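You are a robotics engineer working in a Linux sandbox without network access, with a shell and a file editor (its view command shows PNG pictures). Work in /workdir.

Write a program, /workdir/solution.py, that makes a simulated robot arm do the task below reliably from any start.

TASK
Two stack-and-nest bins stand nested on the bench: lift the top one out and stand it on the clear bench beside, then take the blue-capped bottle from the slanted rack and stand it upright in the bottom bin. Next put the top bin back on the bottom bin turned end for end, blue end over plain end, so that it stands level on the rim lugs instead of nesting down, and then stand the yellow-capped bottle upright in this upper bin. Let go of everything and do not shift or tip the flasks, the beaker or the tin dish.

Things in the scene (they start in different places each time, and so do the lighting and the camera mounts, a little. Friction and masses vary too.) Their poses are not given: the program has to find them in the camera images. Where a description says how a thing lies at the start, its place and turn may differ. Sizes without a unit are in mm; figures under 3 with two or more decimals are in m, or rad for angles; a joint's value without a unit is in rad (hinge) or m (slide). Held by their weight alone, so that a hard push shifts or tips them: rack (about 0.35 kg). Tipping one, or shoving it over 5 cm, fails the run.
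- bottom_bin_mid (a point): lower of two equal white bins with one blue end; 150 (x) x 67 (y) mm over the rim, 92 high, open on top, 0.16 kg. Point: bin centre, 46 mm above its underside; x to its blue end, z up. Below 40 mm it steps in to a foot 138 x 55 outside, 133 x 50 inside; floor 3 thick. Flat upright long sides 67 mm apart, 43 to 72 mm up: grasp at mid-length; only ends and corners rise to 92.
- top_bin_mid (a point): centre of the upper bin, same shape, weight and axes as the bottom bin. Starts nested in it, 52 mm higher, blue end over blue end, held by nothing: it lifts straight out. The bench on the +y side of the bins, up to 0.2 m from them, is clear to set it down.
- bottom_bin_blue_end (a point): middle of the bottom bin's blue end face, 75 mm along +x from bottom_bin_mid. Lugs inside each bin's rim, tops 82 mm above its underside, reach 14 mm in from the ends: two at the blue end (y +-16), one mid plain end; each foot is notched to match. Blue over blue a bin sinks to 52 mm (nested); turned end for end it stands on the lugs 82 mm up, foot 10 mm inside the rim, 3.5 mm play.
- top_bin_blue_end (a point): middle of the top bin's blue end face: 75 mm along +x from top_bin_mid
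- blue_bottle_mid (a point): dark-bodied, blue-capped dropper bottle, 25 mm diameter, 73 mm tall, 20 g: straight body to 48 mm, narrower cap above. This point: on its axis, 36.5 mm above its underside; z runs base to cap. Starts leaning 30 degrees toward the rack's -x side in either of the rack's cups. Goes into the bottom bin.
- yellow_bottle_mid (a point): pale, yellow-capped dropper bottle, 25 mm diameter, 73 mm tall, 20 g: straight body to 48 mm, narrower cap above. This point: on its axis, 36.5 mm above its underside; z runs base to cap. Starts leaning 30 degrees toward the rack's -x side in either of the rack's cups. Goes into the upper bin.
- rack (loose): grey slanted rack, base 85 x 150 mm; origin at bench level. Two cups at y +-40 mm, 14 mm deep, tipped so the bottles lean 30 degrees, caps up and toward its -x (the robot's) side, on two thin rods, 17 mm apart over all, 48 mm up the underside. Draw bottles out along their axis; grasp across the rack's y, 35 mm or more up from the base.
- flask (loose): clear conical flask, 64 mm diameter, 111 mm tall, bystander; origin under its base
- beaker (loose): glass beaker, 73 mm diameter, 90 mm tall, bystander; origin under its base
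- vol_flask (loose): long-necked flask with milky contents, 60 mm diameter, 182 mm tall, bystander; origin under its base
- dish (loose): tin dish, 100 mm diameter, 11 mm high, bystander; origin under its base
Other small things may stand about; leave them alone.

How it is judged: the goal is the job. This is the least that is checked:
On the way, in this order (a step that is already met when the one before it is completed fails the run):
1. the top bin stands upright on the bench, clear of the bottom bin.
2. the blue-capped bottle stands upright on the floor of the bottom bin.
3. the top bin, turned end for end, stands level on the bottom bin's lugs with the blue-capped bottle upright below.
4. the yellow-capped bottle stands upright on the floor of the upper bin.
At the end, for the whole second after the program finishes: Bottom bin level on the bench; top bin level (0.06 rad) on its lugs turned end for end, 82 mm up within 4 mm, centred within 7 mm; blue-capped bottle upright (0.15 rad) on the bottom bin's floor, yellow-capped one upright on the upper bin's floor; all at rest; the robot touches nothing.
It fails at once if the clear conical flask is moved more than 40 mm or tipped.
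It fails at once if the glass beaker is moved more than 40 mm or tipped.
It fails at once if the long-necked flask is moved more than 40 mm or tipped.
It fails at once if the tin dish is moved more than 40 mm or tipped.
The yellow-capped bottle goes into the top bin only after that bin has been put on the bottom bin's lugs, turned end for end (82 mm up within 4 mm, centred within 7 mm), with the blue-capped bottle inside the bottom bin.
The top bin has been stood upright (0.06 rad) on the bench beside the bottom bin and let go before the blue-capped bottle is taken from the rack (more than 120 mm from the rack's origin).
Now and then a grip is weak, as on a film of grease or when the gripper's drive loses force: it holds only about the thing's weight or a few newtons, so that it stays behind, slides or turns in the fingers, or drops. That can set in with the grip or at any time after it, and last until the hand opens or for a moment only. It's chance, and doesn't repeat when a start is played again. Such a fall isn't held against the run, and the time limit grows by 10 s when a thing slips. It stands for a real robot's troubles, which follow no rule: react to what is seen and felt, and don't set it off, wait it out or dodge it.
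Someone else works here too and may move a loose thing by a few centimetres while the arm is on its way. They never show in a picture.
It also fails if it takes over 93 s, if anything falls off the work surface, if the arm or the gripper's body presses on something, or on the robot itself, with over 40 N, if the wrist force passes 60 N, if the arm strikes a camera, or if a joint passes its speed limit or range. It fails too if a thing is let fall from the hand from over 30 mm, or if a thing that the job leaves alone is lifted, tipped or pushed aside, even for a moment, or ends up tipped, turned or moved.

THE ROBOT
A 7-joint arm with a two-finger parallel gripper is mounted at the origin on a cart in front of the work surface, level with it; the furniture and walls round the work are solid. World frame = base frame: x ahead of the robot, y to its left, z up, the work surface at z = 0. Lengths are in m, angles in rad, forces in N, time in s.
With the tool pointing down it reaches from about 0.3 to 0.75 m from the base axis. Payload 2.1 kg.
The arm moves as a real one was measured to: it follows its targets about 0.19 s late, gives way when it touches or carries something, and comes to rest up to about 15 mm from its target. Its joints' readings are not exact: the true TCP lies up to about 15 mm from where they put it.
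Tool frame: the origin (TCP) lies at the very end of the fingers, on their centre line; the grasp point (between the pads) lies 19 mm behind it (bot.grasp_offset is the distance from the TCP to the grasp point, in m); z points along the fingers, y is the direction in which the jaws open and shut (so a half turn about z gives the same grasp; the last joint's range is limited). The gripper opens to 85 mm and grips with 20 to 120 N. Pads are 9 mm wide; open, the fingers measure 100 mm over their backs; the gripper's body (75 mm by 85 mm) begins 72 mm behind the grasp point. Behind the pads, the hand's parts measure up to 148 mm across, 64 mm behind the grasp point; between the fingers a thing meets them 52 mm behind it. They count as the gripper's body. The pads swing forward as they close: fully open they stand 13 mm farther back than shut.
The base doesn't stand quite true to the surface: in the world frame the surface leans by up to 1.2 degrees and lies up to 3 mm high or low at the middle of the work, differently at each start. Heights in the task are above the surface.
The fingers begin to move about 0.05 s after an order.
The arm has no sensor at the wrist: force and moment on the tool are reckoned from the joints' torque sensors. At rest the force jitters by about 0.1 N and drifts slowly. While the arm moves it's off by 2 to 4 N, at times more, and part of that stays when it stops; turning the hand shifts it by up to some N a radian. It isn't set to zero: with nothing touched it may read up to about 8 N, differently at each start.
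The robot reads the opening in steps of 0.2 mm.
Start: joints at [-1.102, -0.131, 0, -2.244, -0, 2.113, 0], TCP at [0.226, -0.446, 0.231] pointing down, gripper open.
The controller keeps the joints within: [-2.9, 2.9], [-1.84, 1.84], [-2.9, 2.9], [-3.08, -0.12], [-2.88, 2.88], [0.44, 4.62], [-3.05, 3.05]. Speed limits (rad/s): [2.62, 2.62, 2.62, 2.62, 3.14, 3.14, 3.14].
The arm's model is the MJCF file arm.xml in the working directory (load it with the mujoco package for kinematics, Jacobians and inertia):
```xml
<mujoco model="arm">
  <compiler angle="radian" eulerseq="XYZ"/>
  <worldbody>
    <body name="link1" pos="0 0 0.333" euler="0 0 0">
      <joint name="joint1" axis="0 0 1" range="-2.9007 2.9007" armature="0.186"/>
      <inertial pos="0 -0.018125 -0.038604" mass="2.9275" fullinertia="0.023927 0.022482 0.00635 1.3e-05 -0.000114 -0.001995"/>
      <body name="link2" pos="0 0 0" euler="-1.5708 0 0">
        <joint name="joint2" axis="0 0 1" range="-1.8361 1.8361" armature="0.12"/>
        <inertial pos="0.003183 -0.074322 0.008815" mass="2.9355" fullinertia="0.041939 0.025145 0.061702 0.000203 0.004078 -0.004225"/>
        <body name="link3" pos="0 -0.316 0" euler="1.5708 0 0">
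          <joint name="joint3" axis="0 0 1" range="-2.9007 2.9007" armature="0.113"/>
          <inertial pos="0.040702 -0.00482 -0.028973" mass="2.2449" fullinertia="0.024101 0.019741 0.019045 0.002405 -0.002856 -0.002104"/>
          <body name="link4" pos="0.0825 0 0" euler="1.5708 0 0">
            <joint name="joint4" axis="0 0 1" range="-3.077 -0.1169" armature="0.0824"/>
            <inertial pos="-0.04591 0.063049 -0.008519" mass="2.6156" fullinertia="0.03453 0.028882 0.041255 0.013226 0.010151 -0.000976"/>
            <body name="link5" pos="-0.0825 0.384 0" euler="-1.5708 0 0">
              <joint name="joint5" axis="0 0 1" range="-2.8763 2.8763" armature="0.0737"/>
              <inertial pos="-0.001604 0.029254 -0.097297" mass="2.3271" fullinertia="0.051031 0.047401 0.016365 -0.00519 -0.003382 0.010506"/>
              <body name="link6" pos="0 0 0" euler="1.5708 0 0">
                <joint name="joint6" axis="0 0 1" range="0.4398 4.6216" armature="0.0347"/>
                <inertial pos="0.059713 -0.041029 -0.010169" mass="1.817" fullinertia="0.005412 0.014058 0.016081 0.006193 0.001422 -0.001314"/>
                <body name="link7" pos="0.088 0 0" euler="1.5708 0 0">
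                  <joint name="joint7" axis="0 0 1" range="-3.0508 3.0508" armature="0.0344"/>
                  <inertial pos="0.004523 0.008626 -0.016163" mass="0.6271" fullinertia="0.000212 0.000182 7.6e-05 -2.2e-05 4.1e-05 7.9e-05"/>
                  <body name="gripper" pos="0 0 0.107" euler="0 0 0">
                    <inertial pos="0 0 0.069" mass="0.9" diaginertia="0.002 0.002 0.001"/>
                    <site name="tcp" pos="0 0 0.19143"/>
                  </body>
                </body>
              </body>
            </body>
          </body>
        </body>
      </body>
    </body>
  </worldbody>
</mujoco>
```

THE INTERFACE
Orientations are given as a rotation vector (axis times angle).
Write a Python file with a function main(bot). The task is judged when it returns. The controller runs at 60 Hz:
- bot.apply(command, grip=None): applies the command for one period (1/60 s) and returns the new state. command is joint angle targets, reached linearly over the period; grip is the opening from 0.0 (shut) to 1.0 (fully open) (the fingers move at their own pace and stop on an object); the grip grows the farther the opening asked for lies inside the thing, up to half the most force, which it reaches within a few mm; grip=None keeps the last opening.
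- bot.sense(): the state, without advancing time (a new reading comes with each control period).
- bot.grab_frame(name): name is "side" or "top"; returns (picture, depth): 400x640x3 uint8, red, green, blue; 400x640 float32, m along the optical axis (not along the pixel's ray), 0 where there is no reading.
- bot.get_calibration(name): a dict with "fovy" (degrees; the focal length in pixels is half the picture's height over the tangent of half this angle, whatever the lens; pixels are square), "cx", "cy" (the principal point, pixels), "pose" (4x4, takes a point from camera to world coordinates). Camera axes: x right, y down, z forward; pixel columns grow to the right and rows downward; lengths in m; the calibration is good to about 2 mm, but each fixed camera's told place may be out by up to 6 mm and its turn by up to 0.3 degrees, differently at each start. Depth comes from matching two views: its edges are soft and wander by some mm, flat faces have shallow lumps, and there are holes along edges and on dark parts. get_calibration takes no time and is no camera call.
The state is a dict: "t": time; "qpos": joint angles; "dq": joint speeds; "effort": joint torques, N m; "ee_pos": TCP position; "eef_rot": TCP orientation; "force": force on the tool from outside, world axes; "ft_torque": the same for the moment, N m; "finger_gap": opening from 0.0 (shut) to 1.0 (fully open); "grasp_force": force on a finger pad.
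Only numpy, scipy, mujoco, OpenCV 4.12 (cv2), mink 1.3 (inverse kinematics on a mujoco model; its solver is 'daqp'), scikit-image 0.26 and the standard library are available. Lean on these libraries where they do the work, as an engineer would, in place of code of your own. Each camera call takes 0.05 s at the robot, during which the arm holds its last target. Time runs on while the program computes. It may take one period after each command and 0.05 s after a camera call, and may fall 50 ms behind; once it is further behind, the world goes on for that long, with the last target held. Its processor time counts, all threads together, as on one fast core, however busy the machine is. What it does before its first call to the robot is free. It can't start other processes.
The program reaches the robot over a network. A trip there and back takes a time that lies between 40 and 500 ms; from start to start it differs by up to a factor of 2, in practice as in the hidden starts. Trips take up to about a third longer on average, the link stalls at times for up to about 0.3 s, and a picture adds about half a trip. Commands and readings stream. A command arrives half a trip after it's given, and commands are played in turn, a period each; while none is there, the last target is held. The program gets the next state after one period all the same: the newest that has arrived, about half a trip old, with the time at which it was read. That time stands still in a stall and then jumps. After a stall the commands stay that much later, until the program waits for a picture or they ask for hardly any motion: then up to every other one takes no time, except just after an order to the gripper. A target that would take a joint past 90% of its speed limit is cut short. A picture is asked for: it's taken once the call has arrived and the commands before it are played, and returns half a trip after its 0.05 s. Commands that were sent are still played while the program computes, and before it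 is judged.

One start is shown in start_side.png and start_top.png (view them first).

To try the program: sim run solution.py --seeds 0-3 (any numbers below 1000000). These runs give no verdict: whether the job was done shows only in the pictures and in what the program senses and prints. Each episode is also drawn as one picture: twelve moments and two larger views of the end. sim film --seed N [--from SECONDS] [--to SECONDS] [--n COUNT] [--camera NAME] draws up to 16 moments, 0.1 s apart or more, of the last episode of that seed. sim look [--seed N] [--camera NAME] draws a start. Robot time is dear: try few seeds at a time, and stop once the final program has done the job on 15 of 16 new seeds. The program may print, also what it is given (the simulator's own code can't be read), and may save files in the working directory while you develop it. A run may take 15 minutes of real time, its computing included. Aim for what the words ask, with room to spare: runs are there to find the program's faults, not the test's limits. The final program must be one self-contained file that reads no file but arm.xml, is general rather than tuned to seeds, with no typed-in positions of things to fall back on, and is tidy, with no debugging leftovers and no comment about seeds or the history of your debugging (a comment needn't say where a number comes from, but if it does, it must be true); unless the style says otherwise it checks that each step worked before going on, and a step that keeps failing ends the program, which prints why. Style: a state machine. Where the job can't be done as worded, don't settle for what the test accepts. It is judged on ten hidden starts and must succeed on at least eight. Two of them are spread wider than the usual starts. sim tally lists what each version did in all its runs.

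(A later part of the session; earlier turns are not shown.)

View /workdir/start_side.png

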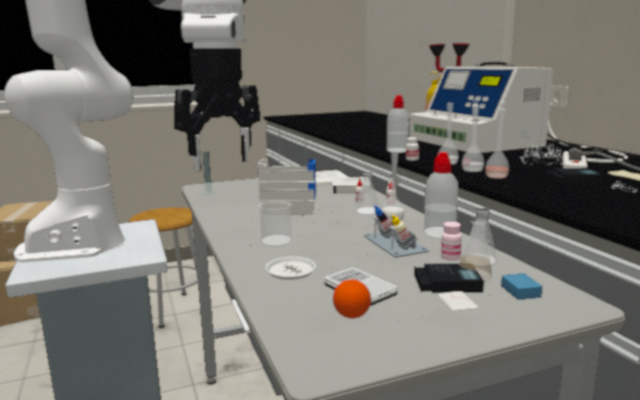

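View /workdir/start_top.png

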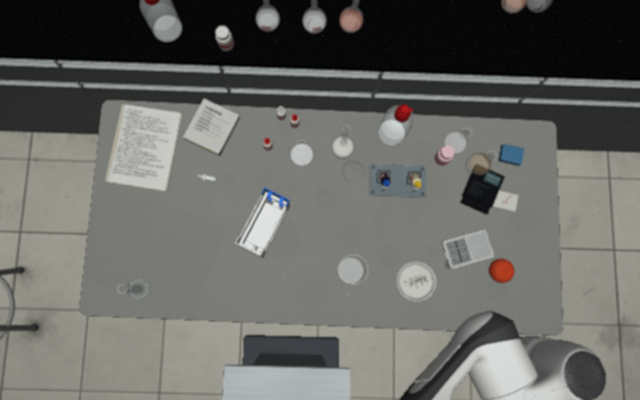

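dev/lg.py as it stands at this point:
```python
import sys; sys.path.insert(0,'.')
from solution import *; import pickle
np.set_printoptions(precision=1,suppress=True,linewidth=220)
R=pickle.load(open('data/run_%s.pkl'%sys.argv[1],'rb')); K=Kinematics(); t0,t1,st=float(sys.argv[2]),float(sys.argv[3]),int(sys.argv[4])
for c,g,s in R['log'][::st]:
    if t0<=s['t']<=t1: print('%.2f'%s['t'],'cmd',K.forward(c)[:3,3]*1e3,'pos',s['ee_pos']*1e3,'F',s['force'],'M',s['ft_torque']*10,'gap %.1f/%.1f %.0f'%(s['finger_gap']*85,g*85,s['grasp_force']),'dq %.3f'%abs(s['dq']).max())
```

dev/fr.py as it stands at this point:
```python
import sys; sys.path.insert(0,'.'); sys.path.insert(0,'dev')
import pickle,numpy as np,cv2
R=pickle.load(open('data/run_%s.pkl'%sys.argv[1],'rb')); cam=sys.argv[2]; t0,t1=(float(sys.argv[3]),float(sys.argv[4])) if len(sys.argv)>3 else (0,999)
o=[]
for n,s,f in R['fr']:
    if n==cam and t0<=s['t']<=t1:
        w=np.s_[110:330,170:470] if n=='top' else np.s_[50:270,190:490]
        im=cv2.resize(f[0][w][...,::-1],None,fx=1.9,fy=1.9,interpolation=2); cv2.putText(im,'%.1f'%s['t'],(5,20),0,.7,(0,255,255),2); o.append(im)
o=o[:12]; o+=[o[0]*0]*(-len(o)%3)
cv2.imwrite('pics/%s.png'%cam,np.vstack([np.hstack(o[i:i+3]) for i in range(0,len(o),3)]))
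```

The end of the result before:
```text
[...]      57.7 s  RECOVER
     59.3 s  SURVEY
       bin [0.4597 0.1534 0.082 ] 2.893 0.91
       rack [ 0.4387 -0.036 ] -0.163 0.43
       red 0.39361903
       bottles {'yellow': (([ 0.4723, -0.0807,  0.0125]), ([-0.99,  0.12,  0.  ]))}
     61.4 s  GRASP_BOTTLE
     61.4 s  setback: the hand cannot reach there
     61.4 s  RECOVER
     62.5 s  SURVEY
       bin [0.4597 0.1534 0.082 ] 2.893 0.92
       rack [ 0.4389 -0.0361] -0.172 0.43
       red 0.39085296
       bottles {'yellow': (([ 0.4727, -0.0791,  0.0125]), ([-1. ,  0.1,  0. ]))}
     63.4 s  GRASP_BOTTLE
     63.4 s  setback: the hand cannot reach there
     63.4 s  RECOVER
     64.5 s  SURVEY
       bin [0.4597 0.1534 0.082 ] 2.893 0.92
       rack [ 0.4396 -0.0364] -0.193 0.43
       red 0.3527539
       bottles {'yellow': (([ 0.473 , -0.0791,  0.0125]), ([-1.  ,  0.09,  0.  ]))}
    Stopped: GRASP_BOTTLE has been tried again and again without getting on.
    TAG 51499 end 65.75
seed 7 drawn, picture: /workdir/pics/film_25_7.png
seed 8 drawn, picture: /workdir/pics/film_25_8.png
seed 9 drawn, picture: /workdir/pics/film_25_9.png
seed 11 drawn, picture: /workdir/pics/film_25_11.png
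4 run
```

```bash
cd /workdir && sim film --seed 8 --from 28 --to 58.8 --n 16 --camera side; sim film --seed 11 --from 54 --to 60 --n 8 --camera side; python dev/lg.py 51499 55.8 58.2 6; python dev/fr.py 51499 top 50 70
```

```text
picture: /workdir/pics/part_3_8.png
picture: /workdir/pics/part_4_11.png
55.86 cmd [441.4 -76.5  73.8] pos [415.9 -73.  119.9] F [-2.4  2.2  1.3] M [0.  5.  1.1] gap 50.0/50.0 0 dq 0.312
55.96 cmd [437.1 -75.8  79.2] pos [420.8 -73.4 111.3] F [-2.1  0.9  1.2] M [0.6 4.6 0.7] gap 50.0/50.0 0 dq 0.684
56.06 cmd [436.8 -73.6  75.9] pos [427.1 -73.8  97. ] F [-2.3  2.   0.6] M [0.1 4.1 1.4] gap 50.0/50.0 0 dq 0.830
56.16 cmd [436.4 -73.4  76. ] pos [432.1 -74.3  81.8] F [-1.1  1.8 -0.5] M [0.3 4.5 1.1] gap 50.0/50.0 0 dq 0.654
56.26 cmd [436.4 -73.4  76. ] pos [434.1 -74.3  71.7] F [-0.5  1.5 -1. ] M [0.6 4.9 0.9] gap 50.0/50.0 0 dq 0.271
56.36 cmd [436.4 -73.4  76. ] pos [434.  -73.8  69.1] F [-1.4  2.1 -0.6] M [1.2 6.  1.1] gap 50.0/50.0 0 dq 0.009
56.67 cmd [434.9 -73.2  76.8] pos [434.2 -73.9  69.4] F [-1.2  1.6 -0.3] M [0.6 5.1 1. ] gap 50.0/50.0 0 dq 0.002
56.77 cmd [441.5 -74.8  68.2] pos [434.1 -73.8  69.4] F [-1.1  1.6 -0.3] M [0.5 5.2 1. ] gap 50.0/50.0 0 dq 0.001
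56.87 cmd [448.  -73.8  57. ] pos [434.3 -73.9  69.5] F [-1.3  1.4 -0.5] M [0.5 5.  0.7] gap 50.0/50.0 0 dq 0.019
56.97 cmd [453.4 -73.8  44.1] pos [435.1 -73.7  69.4] F [-2.2  1.  -0.3] M [0.3 5.2 0.6] gap 50.0/50.0 0 dq 0.090
57.07 cmd [457.2 -73.3  31.2] pos [437.8 -73.   66.4] F [-2.5  1.4  1.4] M [0.6 4.5 1. ] gap 50.0/50.0 0 dq 0.293
57.17 cmd [458.6 -73.7  21.2] pos [441.8 -72.2  59.2] F [-2.1  1.5  0.9] M [0.8 4.4 0.7] gap 50.0/50.0 0 dq 0.476
57.27 cmd [463.5 -73.8  15.3] pos [446.5 -72.   48.7] F [-2.   2.3  1.2] M [0.6 4.  1.4] gap 50.0/50.0 0 dq 0.570
57.37 cmd [466.7 -69.9  13.7] pos [451.3 -70.7  36.8] F [-1.6  2.5  0.6] M [1.2 4.1 1.3] gap 50.0/50.0 0 dq 1.174
57.47 cmd [457.7 -70.6  32.7] pos [459.2 -71.3  29.6] F [-1.8  3.9  7.7] M [-2.1 -4.5  2.8] gap 50.0/50.0 3 dq 1.135
57.57 cmd [456.5 -70.8  33.7] pos [462.2 -74.1  23. ] F [-1.6  2.2  1.5] M [0.3 3.7 1.2] gap 50.0/50.0 0 dq 0.537
57.67 cmd [456.5 -70.8  33.8] pos [458.9 -79.1  17. ] F [-2.   1.7 -1.7] M [-0.5  6.5  0.8] gap 50.0/50.0 0 dq 0.570
57.77 cmd [460.4 -79.9  20.9] pos [458.8 -79.6  19. ] F [-1.9  1.8 -2.4] M [-0.8  6.2  0.9] gap 50.0/50.0 0 dq 0.496
57.87 cmd [460.4 -79.9  20.9] pos [461.8 -73.   23.4] F [-0.7  4.3 -0.9] M [2.2 4.8 2. ] gap 50.0/50.0 0 dq 0.091
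57.97 cmd [460.4 -79.9  20.9] pos [462.4 -71.7  23.7] F [-0.9  3.5 -1.2] M [1.3 5.5 1.5] gap 50.0/51.7 0 dq 0.312
58.07 cmd [460.4 -79.9  20.9] pos [460.4 -78.   22.1] F [-0.3  4.2 -0.7] M [-0.8  5.8  1.9] gap 50.0/61.7 0 dq 0.216
58.17 cmd [460.4 -79.9  20.9] pos [458.7 -82.9  20.7] F [-0.5  3.7 -1.2] M [-0.8  6.3  1.5] gap 58.4/70.0 0 dq 0.093
```

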